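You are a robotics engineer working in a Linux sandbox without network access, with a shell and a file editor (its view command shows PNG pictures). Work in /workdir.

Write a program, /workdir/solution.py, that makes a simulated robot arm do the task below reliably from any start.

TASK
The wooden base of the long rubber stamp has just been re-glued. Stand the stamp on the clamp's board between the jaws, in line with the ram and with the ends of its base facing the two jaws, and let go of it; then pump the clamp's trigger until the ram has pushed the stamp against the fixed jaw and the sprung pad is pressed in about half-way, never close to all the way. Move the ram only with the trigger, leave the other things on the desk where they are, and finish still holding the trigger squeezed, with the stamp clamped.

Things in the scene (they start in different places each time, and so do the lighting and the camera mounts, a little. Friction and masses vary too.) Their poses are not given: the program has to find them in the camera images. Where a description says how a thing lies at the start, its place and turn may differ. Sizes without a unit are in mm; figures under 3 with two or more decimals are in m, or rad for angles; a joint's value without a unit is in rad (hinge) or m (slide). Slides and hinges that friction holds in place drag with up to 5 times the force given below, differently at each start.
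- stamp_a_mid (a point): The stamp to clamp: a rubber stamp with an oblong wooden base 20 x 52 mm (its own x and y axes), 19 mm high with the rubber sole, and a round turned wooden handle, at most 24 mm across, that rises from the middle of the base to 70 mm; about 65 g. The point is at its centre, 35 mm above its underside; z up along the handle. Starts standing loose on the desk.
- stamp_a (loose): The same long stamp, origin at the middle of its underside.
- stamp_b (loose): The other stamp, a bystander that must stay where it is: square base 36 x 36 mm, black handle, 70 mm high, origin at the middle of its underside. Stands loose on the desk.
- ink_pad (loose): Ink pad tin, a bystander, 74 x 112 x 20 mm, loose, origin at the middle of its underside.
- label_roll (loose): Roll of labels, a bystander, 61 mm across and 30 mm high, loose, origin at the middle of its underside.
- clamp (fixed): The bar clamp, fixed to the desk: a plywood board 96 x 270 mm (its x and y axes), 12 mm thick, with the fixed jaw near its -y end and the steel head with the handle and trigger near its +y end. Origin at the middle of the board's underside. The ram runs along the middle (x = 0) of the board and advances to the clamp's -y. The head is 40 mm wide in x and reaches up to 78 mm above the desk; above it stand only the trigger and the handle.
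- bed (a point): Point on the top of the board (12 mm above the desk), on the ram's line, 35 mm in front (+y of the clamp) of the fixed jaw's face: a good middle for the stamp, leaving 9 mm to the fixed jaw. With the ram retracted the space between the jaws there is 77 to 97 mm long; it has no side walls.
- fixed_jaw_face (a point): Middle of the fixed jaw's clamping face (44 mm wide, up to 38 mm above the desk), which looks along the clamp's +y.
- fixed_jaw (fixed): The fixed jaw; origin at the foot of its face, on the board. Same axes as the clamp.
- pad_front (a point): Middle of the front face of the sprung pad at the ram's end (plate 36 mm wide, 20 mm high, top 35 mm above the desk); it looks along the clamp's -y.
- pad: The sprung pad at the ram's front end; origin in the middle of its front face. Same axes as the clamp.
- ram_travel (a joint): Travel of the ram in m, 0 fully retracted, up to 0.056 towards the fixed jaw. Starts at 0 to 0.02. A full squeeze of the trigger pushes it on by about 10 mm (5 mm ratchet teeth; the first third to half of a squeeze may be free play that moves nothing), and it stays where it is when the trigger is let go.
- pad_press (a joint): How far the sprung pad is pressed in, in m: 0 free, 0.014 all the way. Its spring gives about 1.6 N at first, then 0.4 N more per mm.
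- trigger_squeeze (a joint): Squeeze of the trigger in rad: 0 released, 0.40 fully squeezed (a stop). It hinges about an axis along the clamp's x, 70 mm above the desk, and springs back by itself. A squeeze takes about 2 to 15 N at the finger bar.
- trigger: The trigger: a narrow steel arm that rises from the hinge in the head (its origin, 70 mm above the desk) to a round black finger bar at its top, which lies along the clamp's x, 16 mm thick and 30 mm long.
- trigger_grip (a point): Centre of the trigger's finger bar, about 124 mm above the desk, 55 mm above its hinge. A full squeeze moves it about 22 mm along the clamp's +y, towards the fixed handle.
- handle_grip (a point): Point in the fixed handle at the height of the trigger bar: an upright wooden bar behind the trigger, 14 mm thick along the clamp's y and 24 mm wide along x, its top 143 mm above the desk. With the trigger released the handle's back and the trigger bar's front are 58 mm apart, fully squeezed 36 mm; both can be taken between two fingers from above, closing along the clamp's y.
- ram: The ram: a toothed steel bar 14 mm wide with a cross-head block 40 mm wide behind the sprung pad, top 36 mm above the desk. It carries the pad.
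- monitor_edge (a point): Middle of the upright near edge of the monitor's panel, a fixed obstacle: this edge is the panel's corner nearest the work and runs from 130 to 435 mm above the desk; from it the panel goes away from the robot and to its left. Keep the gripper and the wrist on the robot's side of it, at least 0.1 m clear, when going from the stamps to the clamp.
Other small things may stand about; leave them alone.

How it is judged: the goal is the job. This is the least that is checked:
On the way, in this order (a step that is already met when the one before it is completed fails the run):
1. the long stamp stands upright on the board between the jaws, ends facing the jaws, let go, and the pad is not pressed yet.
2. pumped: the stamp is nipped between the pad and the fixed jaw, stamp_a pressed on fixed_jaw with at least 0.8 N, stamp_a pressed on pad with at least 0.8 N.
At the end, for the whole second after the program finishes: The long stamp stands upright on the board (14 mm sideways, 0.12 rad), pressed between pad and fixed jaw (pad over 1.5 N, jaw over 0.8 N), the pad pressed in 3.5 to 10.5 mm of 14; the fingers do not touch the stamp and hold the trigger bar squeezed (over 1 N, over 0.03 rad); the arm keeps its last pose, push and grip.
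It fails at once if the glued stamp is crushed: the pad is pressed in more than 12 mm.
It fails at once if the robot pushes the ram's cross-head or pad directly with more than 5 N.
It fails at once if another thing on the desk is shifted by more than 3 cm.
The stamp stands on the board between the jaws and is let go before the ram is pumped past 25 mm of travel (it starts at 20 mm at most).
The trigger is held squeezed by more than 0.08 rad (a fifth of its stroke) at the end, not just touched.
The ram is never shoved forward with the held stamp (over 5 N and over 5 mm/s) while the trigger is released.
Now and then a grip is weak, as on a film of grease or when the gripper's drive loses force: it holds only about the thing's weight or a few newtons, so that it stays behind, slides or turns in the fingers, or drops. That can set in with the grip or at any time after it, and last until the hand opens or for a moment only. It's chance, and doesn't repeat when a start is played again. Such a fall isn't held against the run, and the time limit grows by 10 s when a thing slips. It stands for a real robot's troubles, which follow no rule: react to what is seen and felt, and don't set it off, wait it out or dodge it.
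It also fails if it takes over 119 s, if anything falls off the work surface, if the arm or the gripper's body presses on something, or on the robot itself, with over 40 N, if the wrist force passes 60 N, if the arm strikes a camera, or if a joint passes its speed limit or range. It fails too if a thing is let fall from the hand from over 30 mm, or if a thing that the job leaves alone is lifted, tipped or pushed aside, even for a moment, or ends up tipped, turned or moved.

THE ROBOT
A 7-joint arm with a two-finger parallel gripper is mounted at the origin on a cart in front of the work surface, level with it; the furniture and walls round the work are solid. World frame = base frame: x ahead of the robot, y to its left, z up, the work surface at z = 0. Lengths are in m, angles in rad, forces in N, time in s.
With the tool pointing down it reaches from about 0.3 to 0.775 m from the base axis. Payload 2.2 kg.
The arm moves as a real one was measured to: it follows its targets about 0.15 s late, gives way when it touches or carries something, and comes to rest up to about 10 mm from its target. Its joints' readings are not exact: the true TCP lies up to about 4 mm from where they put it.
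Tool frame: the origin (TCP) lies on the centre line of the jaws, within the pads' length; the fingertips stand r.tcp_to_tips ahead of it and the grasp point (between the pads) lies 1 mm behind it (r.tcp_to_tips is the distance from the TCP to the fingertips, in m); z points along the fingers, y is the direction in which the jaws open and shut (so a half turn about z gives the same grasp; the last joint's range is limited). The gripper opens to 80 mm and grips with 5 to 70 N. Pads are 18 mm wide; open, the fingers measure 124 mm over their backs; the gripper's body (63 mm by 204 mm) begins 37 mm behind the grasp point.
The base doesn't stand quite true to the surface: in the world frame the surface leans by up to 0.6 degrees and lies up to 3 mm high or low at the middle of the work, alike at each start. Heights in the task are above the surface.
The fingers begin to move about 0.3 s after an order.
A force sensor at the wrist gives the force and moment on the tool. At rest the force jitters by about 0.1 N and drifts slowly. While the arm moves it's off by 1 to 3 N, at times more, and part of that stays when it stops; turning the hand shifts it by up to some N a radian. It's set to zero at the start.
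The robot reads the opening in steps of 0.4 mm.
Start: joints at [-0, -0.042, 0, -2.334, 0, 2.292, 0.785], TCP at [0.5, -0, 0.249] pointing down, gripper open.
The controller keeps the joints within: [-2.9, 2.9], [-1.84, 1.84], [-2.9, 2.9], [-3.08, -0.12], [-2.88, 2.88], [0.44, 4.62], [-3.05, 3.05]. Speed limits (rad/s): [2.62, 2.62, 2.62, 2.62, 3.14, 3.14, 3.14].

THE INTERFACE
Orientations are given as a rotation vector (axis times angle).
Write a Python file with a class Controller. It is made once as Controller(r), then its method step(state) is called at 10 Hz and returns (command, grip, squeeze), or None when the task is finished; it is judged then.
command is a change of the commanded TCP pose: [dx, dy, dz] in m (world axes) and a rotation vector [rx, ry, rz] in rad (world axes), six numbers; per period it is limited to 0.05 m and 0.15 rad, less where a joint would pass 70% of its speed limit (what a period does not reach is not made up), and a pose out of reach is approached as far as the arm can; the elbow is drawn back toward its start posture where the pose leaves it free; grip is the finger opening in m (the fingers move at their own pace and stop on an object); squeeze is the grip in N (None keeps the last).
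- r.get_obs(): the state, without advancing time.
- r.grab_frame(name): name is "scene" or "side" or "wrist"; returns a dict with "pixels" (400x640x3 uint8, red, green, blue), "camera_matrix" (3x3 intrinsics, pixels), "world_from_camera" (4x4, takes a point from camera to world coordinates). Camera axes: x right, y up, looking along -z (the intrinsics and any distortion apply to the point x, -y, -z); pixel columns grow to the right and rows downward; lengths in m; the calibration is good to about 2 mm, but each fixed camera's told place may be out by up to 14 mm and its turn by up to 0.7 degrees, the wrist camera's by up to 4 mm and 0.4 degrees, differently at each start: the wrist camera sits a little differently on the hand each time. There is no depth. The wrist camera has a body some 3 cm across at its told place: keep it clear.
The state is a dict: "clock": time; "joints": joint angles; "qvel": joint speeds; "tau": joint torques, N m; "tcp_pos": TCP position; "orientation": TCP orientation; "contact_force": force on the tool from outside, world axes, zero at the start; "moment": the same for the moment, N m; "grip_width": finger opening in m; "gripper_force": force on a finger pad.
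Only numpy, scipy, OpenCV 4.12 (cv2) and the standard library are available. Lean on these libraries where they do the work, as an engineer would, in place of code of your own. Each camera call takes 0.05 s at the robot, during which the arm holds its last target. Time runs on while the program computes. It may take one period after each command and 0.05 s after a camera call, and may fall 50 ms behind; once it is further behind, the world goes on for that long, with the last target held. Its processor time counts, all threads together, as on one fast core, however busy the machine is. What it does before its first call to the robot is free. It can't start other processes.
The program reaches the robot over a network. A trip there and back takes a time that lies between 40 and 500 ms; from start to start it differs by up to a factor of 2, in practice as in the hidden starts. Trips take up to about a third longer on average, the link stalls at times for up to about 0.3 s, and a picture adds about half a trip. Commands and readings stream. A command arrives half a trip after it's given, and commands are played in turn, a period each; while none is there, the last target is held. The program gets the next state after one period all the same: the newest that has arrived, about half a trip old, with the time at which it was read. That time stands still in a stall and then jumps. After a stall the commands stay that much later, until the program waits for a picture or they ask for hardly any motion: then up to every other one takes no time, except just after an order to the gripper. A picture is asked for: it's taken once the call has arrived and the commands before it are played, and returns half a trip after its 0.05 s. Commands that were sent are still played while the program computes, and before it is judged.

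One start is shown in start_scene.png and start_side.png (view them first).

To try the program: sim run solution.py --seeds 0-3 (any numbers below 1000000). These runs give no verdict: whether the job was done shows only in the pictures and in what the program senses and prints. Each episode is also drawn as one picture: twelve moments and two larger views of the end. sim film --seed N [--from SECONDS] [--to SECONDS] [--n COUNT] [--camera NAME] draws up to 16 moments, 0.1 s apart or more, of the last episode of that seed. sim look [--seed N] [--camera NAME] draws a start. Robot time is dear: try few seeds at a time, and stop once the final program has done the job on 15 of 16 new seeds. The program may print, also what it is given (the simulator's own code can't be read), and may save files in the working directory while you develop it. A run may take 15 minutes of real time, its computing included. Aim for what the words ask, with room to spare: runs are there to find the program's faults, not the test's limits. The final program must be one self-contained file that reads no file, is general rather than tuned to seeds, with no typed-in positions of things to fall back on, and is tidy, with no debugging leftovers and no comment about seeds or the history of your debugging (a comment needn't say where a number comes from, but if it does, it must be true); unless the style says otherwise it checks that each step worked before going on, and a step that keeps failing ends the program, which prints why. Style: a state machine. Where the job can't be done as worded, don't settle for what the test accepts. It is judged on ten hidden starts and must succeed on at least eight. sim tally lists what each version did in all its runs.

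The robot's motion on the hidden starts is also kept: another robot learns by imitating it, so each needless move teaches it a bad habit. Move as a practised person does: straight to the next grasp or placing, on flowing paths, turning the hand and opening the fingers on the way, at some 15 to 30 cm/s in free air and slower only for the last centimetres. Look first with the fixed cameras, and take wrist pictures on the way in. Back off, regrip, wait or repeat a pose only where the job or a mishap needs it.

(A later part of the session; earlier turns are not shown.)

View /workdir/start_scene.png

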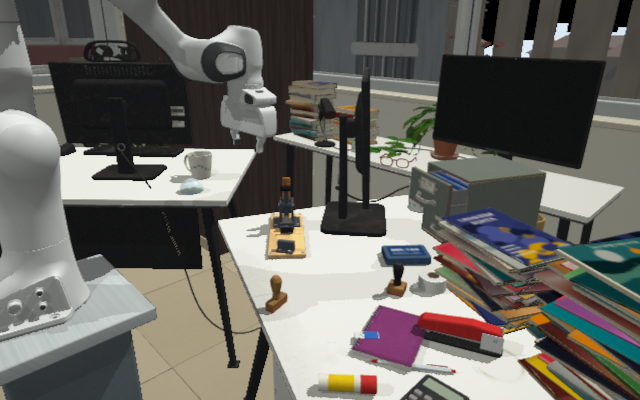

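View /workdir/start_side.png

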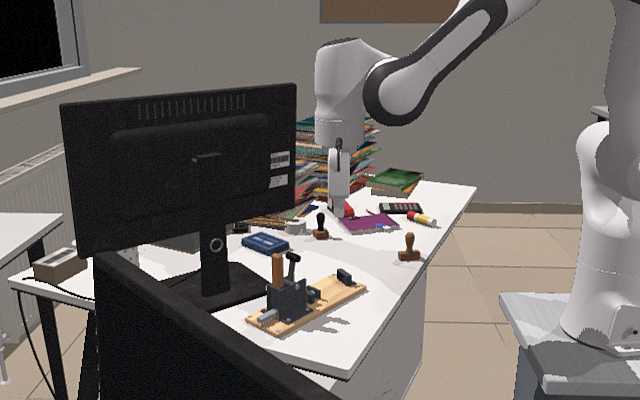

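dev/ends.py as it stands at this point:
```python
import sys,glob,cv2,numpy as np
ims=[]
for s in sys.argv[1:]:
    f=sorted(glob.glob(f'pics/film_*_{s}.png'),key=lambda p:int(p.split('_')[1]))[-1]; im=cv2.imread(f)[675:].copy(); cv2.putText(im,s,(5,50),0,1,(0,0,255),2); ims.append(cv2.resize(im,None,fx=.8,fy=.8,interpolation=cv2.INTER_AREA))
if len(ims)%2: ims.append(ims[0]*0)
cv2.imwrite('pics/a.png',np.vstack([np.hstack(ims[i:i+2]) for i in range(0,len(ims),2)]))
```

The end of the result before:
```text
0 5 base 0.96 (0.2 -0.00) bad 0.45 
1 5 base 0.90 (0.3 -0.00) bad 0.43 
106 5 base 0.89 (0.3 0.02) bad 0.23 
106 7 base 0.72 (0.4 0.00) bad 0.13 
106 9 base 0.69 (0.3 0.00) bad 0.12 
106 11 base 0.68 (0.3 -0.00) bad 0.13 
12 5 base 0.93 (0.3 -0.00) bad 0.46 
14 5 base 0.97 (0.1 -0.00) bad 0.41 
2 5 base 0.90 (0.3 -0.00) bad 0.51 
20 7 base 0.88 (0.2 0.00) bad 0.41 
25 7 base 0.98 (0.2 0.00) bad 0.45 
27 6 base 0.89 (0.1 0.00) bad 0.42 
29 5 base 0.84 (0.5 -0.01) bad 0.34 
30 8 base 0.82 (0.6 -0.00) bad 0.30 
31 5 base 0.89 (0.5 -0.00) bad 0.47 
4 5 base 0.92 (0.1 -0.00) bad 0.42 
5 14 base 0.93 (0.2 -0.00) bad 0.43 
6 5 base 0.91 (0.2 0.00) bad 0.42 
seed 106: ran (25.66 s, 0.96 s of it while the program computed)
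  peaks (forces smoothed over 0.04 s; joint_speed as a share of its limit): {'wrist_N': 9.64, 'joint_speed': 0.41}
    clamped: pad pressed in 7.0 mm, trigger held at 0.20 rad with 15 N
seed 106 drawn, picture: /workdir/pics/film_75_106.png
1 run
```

```bash
cd /workdir; sim run solution.py --seeds 110-115 | grep -v '^  printed\|drawn'; python3 dev/ends.py 110 111 112 113 114 115; sim tally | tail -1
```

View /workdir/pics/a.png

```text
seed 110: ran (25.13 s, 0.91 s of it while the program computed)
  peaks (forces smoothed over 0.04 s; joint_speed as a share of its limit): {'wrist_N': 11.28, 'joint_speed': 0.29}
    clamped: pad pressed in 7.8 mm, trigger held at 0.38 rad with 12 N
seed 111: ran (25.62 s, 0.96 s of it while the program computed)
  peaks (forces smoothed over 0.04 s; joint_speed as a share of its limit): {'wrist_N': 8.96, 'joint_speed': 0.35}
    clamped: pad pressed in 7.1 mm, trigger held at 0.20 rad with 14 N
seed 112: ran (27.37 s, 0.91 s of it while the program computed)
  peaks (forces smoothed over 0.04 s; joint_speed as a share of its limit): {'wrist_N': 14.99, 'joint_speed': 0.53}
    clamped: pad pressed in 7.3 mm, trigger held at 0.24 rad with 12 N
seed 113: ran (25.42 s, 0.92 s of it while the program computed)
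  peaks (forces smoothed over 0.04 s; joint_speed as a share of its limit): {'wrist_N': 11.84, 'joint_speed': 0.45}
    clamped: pad pressed in 7.9 mm, trigger held at 0.38 rad with 11 N
seed 114: ran (23.74 s, 0.88 s of it while the program computed)
  peaks (forces smoothed over 0.04 s; joint_speed as a share of its limit): {'wrist_N': 7.79, 'joint_speed': 0.37}
    clamped: pad pressed in 7.0 mm, trigger held at 0.21 rad with 14 N
seed 115: ran (26.89 s, 0.92 s of it while the program computed)
  peaks (forces smoothed over 0.04 s; joint_speed as a share of its limit): {'wrist_N': 9.82, 'joint_speed': 0.28}
    clamped: pad pressed in 7.1 mm, trigger held at 0.18 rad with 15 N
6 run
version 18, solution.py as it stands: 7 runs, on seeds 106,110-115; peak wrist force 15 N, highest fall 0 mm, largest shift of a thing to be left alone 0 mm
```

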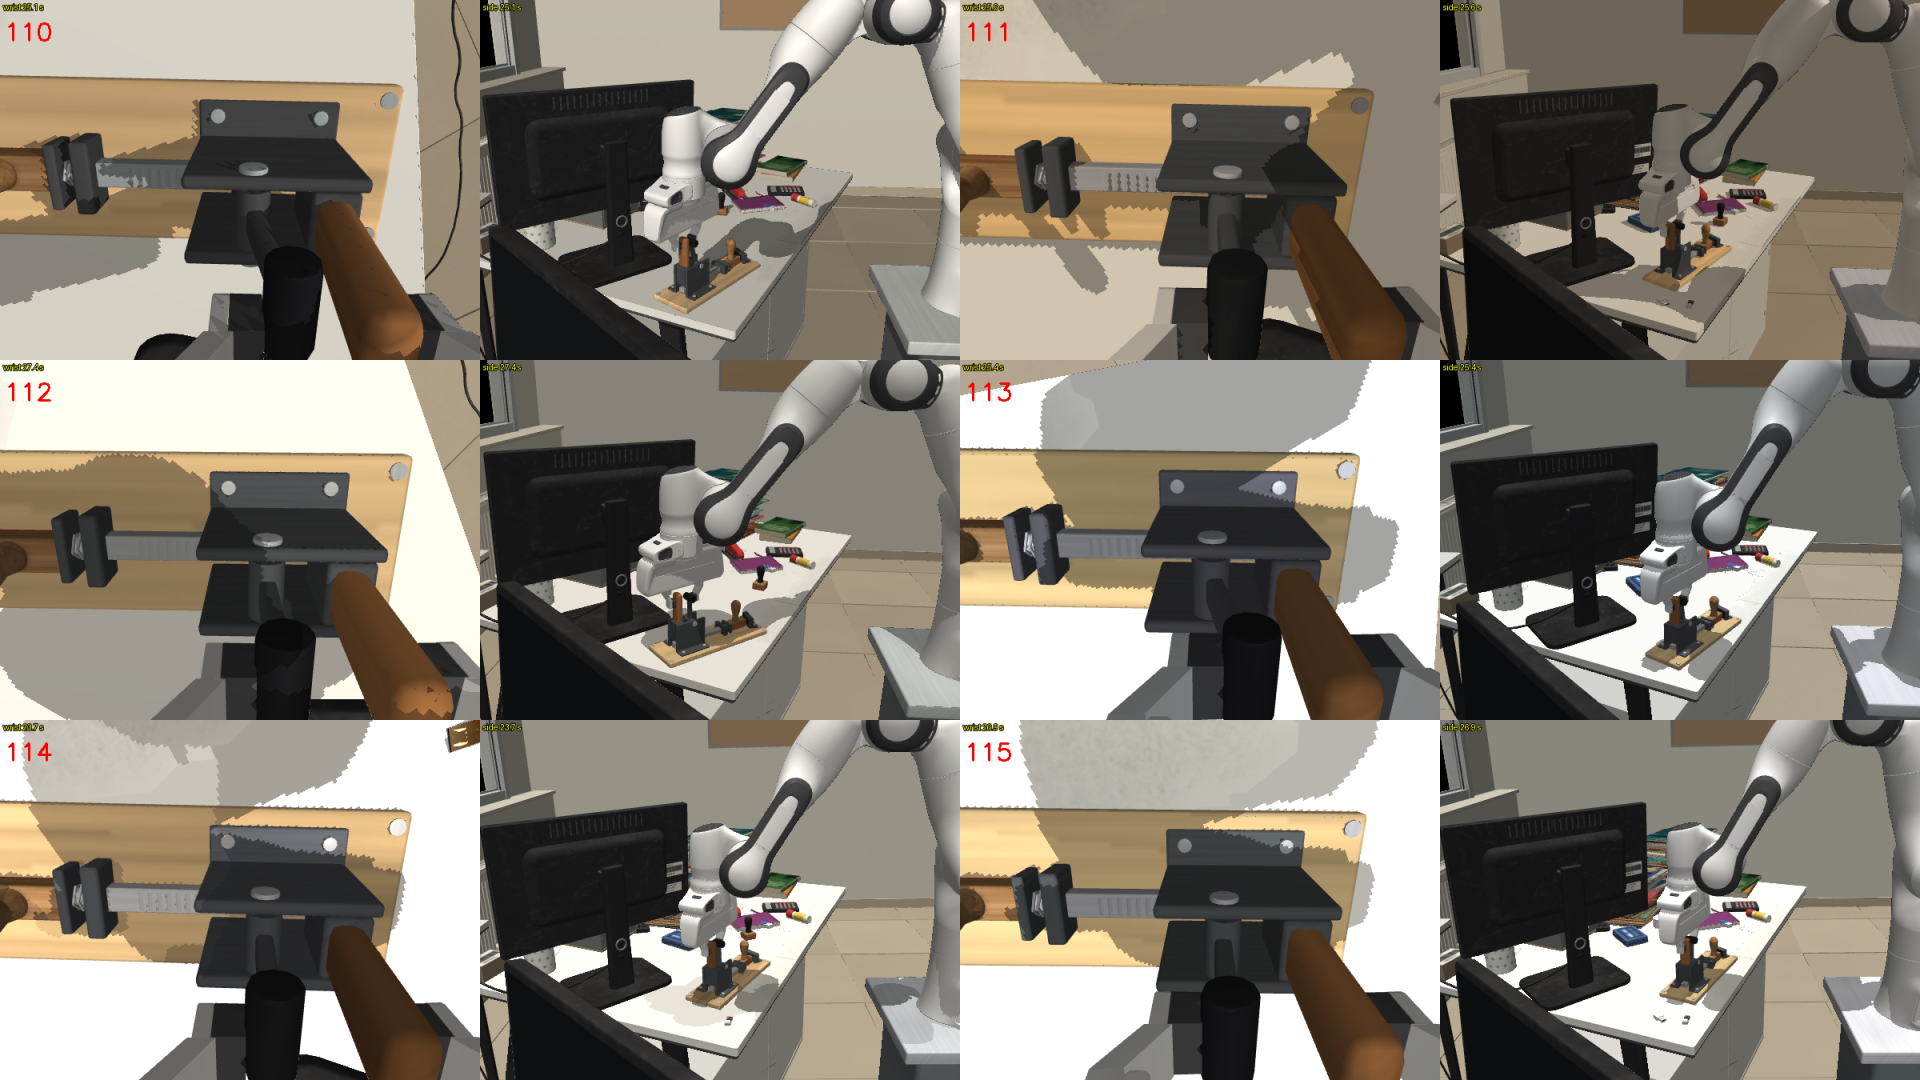

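```bash
cd /workdir; sim run solution.py --seeds 116-120 | grep -v '^  printed\|drawn'; python3 dev/ends.py 116 117 118 119 120; sim tally | tail -1
```

View /workdir/pics/a.png

```text
seed 116: ran (34.56 s, 1.48 s of it while the program computed)
  peaks (forces smoothed over 0.04 s; joint_speed as a share of its limit): {'wrist_N': 7.63, 'joint_speed': 0.52}
    carry: the stamp slipped out; going to search
    clamped: pad pressed in 7.1 mm, trigger held at 0.19 rad with 15 N
seed 117: ran (30.71 s, 1.42 s of it while the program computed)
  peaks (forces smoothed over 0.04 s; joint_speed as a share of its limit): {'wrist_N': 15.58, 'joint_speed': 0.56}
    clamped: pad pressed in 7.7 mm, trigger held at 0.39 rad with 12 N
seed 118: ran (25.77 s, 0.88 s of it while the program computed)
  peaks (forces smoothed over 0.04 s; joint_speed as a share of its limit): {'wrist_N': 11.37, 'joint_speed': 0.39}
    clamped: pad pressed in 7.2 mm, trigger held at 0.20 rad with 16 N
seed 119: ran (24.3 s, 0.87 s of it while the program computed)
  peaks (forces smoothed over 0.04 s; joint_speed as a share of its limit): {'wrist_N': 12.08, 'joint_speed': 0.38}
    clamped: pad pressed in 7.2 mm, trigger held at 0.41 rad with 22 N
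seed 120: ran (22.82 s, 0.98 s of it while the program computed)
  peaks (forces smoothed over 0.04 s; joint_speed as a share of its limit): {'wrist_N': 8.57, 'joint_speed': 0.32}
    clamped: pad pressed in 7.8 mm, trigger held at 0.41 rad with 27 N
5 run
version 18, solution.py as it stands: 12 runs, on seeds 106,110-120; peak wrist force 16 N, highest fall 7 mm, largest shift of a thing to be left alone 0 mm
```

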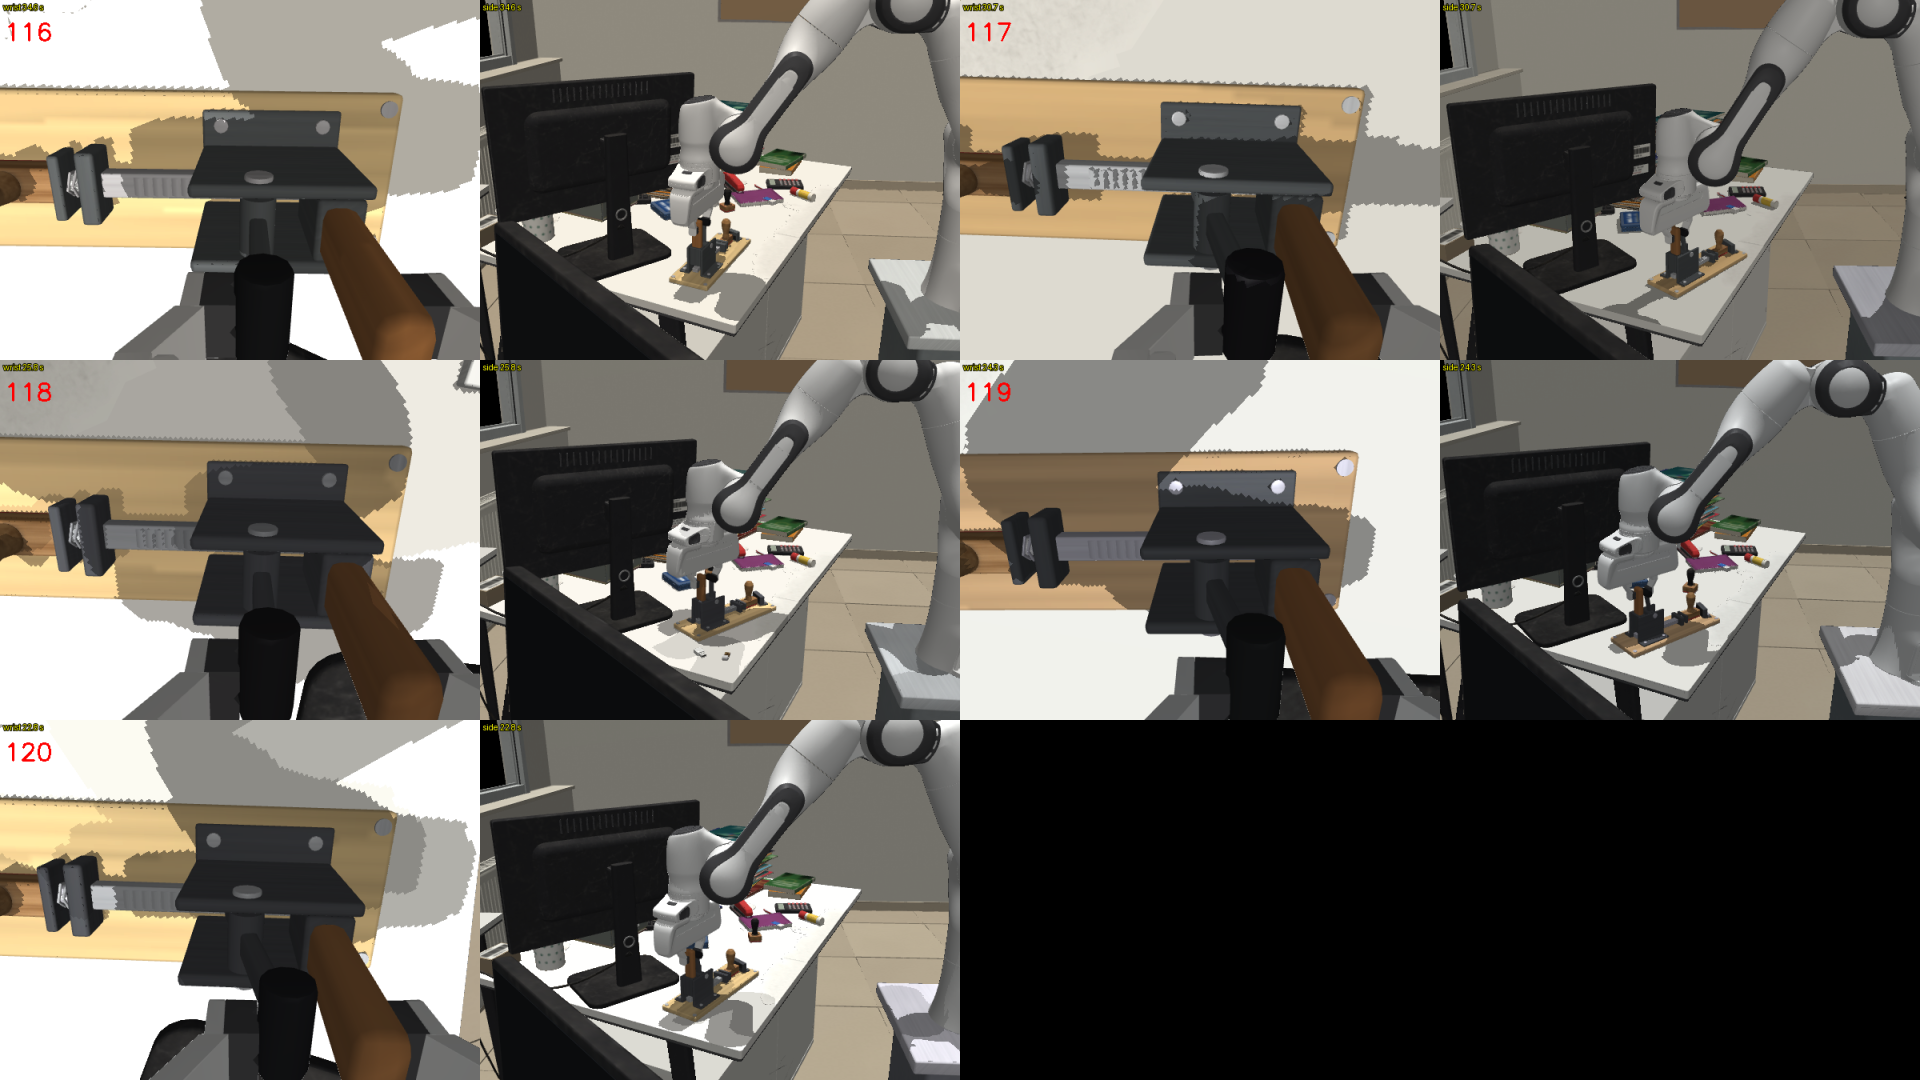

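```bash
cd /workdir; python3 - <<'E'
import glob,cv2,numpy as np
cv2.imwrite('pics/b.png',np.vstack([cv2.imread(glob.glob(f'pics/film_*_{s}.png')[-1])[:675] for s in (116,117)]))
E
sim run solution.py --seeds 121-125 | grep -v '^  printed\|drawn'; python3 dev/ends.py 121 122 123 124 125; sim tally | tail -1
```

View /workdir/pics/b.png

View /workdir/pics/a.png

```text
seed 121: ran (27.24 s, 1.35 s of it while the program computed)
  peaks (forces smoothed over 0.04 s; joint_speed as a share of its limit): {'wrist_N': 10.73, 'joint_speed': 0.37}
    clamped: pad pressed in 7.1 mm, trigger held at 0.19 rad with 13 N
seed 122: ran (16.07 s, 1.72 s of it while the program computed)
  peaks (forces smoothed over 0.04 s; joint_speed as a share of its limit): {'wrist_N': 27.32, 'joint_speed': 0.43}
    place: the hand met something; going to back_off
    carry: the hand met something; going to back_off
    carry: the hand met something; going to back_off
    carry: the hand met something; going to back_off
    carry: the hand met something; giving up
seed 123: ran (23.52 s, 1.38 s of it while the program computed)
  peaks (forces smoothed over 0.04 s; joint_speed as a share of its limit): {'wrist_N': 9.74, 'joint_speed': 0.56}
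    clamped: pad pressed in 7.1 mm, trigger held at 0.22 rad with 15 N
seed 124: ran (25.77 s, 0.98 s of it while the program computed)
  peaks (forces smoothed over 0.04 s; joint_speed as a share of its limit): {'wrist_N': 10.63, 'joint_speed': 0.35}
    clamped: pad pressed in 7.1 mm, trigger held at 0.19 rad with 15 N
seed 125: ran (26.48 s, 1.02 s of it while the program computed)
  peaks (forces smoothed over 0.04 s; joint_speed as a share of its limit): {'wrist_N': 9.45, 'joint_speed': 0.34}
    clamped: pad pressed in 7.2 mm, trigger held at 0.19 rad with 15 N
5 run
version 18, solution.py as it stands: 17 runs, on seeds 106,110-125; peak wrist force 27 N, highest fall 7 mm, largest shift of a thing to be left alone 0 mm
```

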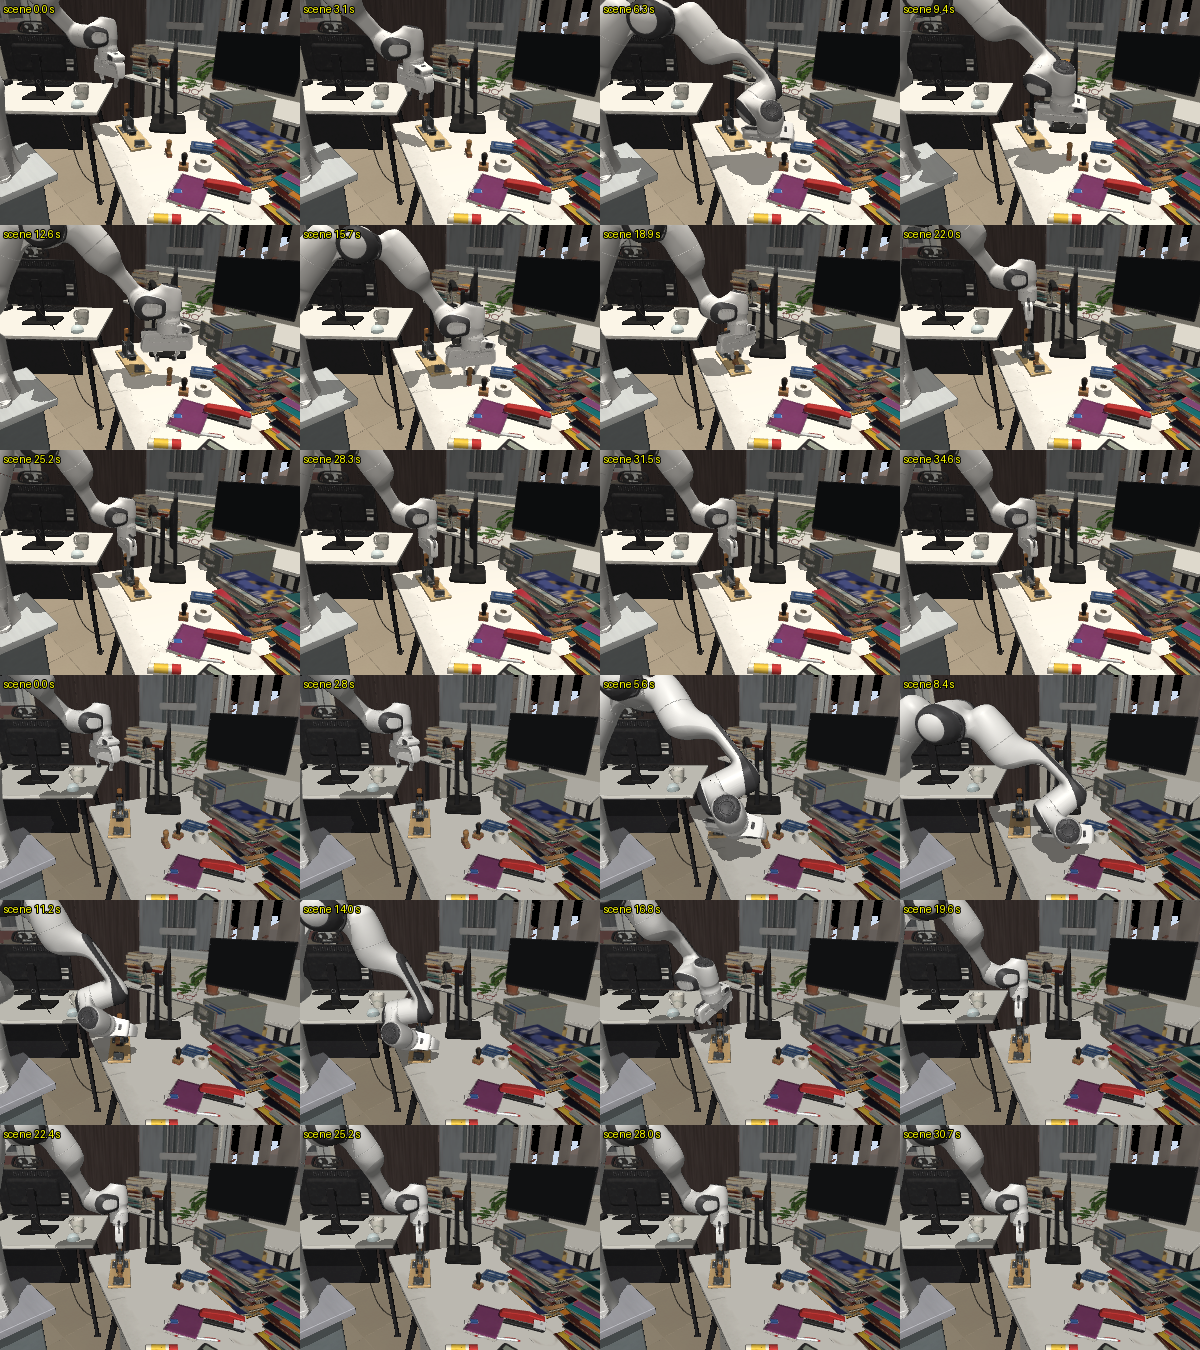

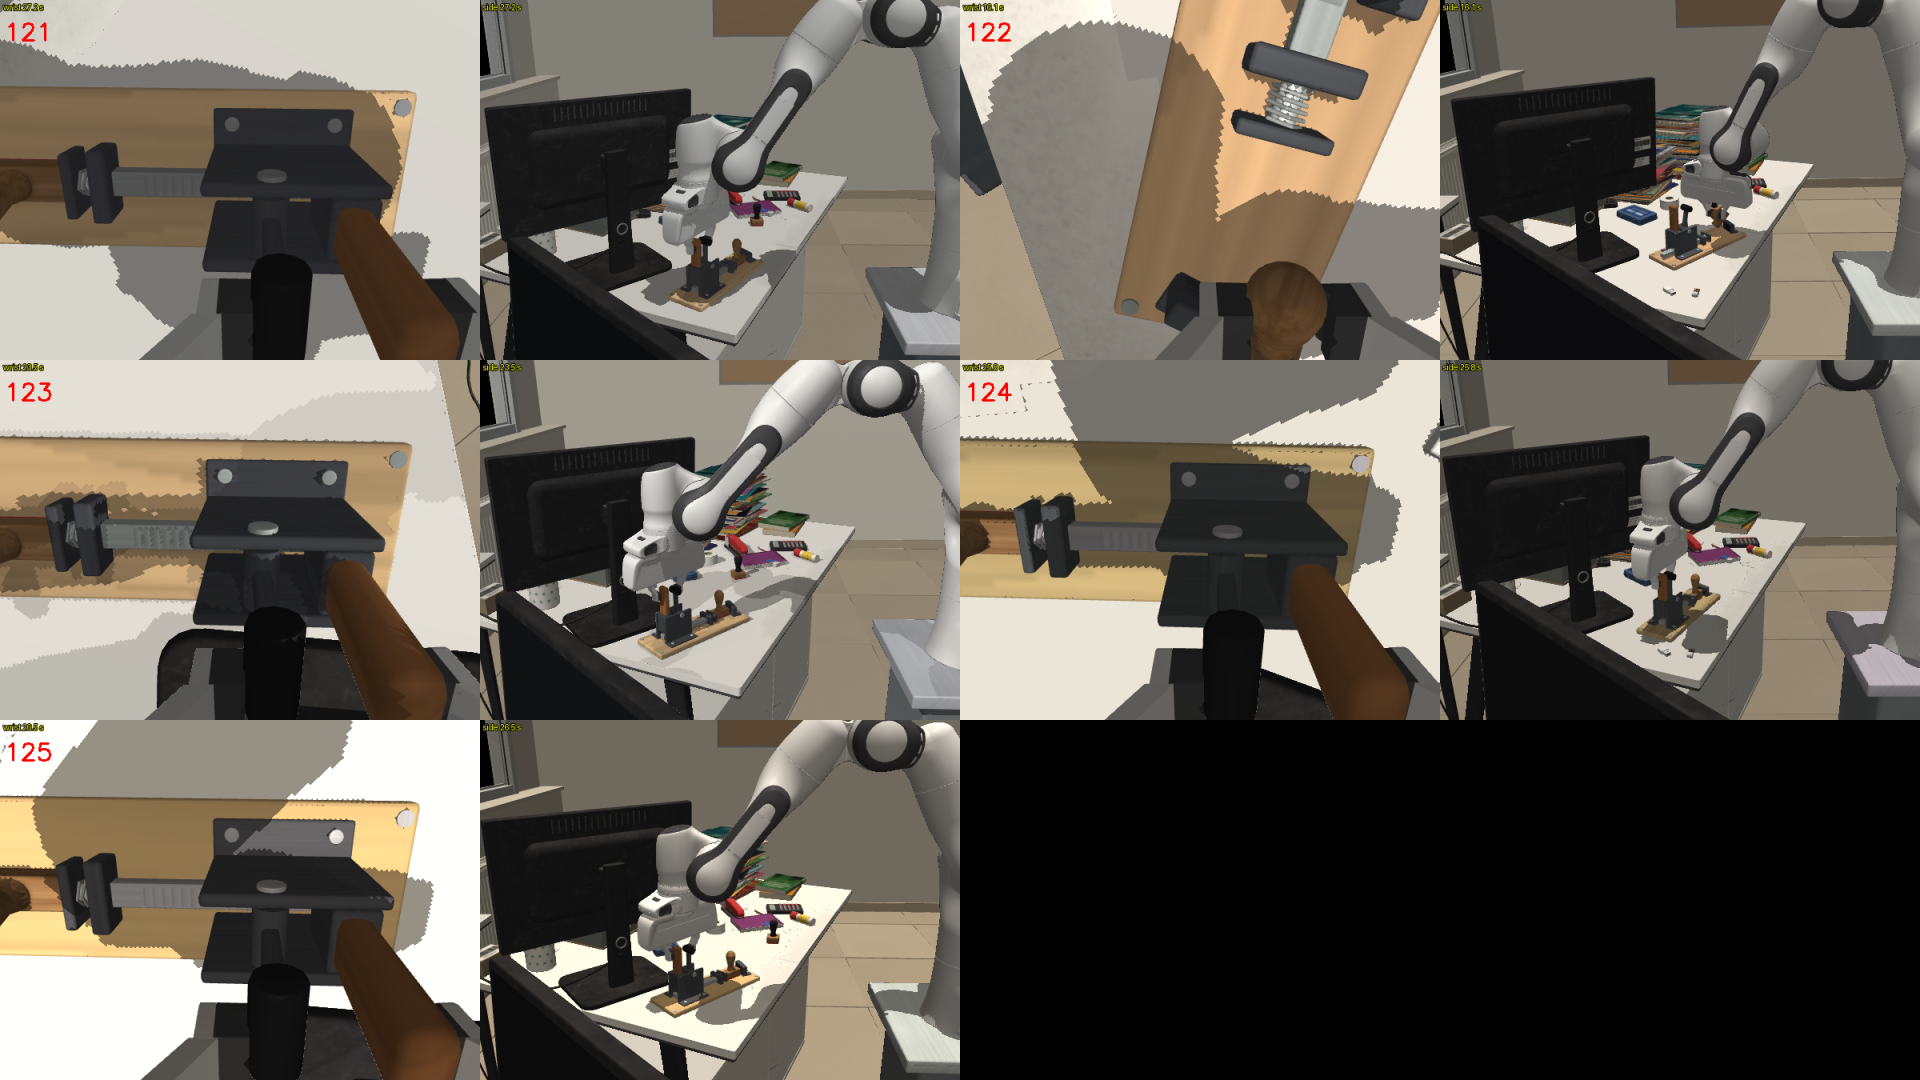

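```bash
cd /workdir; sim film --seed 122 --from 6 --to 13.5 --n 16 --camera wrist
```

```text
picture: /workdir/pics/part_2_122.png
```

View /workdir/pics/part_2_122.png

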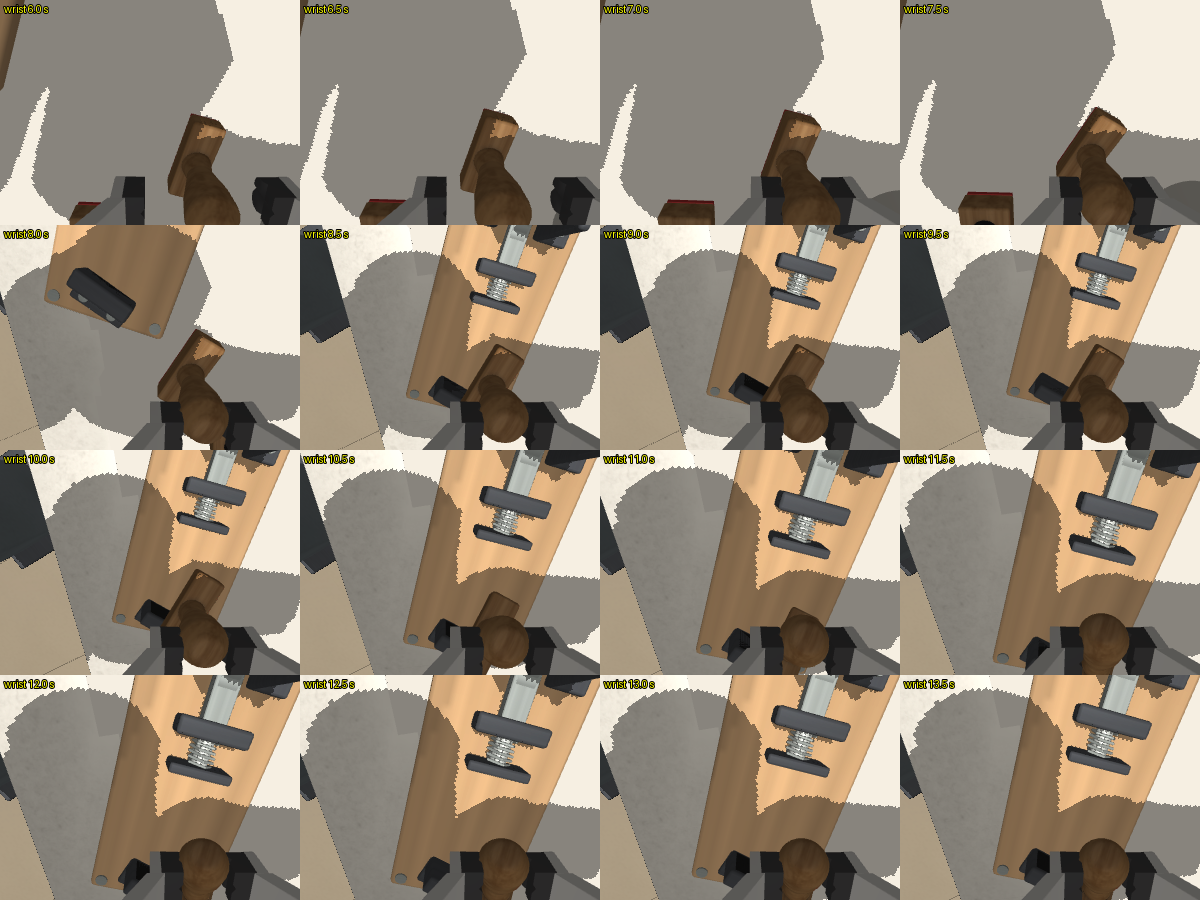

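```bash
cd /workdir; grep -nE 'open\(|pickle|seed|debug|note|import ' solution.py; grep -n 'print(' solution.py; sim tally | tail -8
```

```text
6:from collections import Counter, deque
8:import cv2
9:import numpy as np
10:from scipy.ndimage import maximum_filter
11:from scipy.optimize import least_squares
12:from scipy.spatial.distance import cdist
13:from scipy.spatial.transform import Rotation
704:                print(f"{state.__name__}: {why}; " + ("giving up" if gave_up else f"going to {remedy.__name__}"))
1089:        print(f"clamped: pad pressed in {self.clamp[PRESS] / MM:.1f} mm, "
version 11, dev/built.py: 1 runs, on seeds 29; peak wrist force 11 N, highest fall 0 mm, largest shift of a thing to be left alone 0 mm
version 12, dev/built.py: 1 runs, on seeds 30; peak wrist force 50 N, highest fall 48 mm, largest shift of a thing to be left alone 0 mm
version 13, dev/built.py: 2 runs, on seeds 0,31; peak wrist force 23 N, highest fall 3 mm, largest shift of a thing to be left alone 0 mm
version 14, dev/built.py: 1 runs, on seeds 31; peak wrist force 10 N, highest fall 0 mm, largest shift of a thing to be left alone 0 mm
version 15, dev/built.py: 1 runs, on seeds 30; peak wrist force 11 N, highest fall 38 mm, largest shift of a thing to be left alone 0 mm
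version 16, solution.py: 10 runs, on seeds 100-109; peak wrist force 14 N, highest fall 0 mm, largest shift of a thing to be left alone 0 mm
version 17, dev/built.py: 1 runs, on seeds 106; peak wrist force 7 N, highest fall 0 mm, largest shift of a thing to be left alone 0 mm
version 18, solution.py as it stands: 17 runs, on seeds 106,110-125; peak wrist force 27 N, highest fall 7 mm, largest shift of a thing to be left alone 0 mm
```

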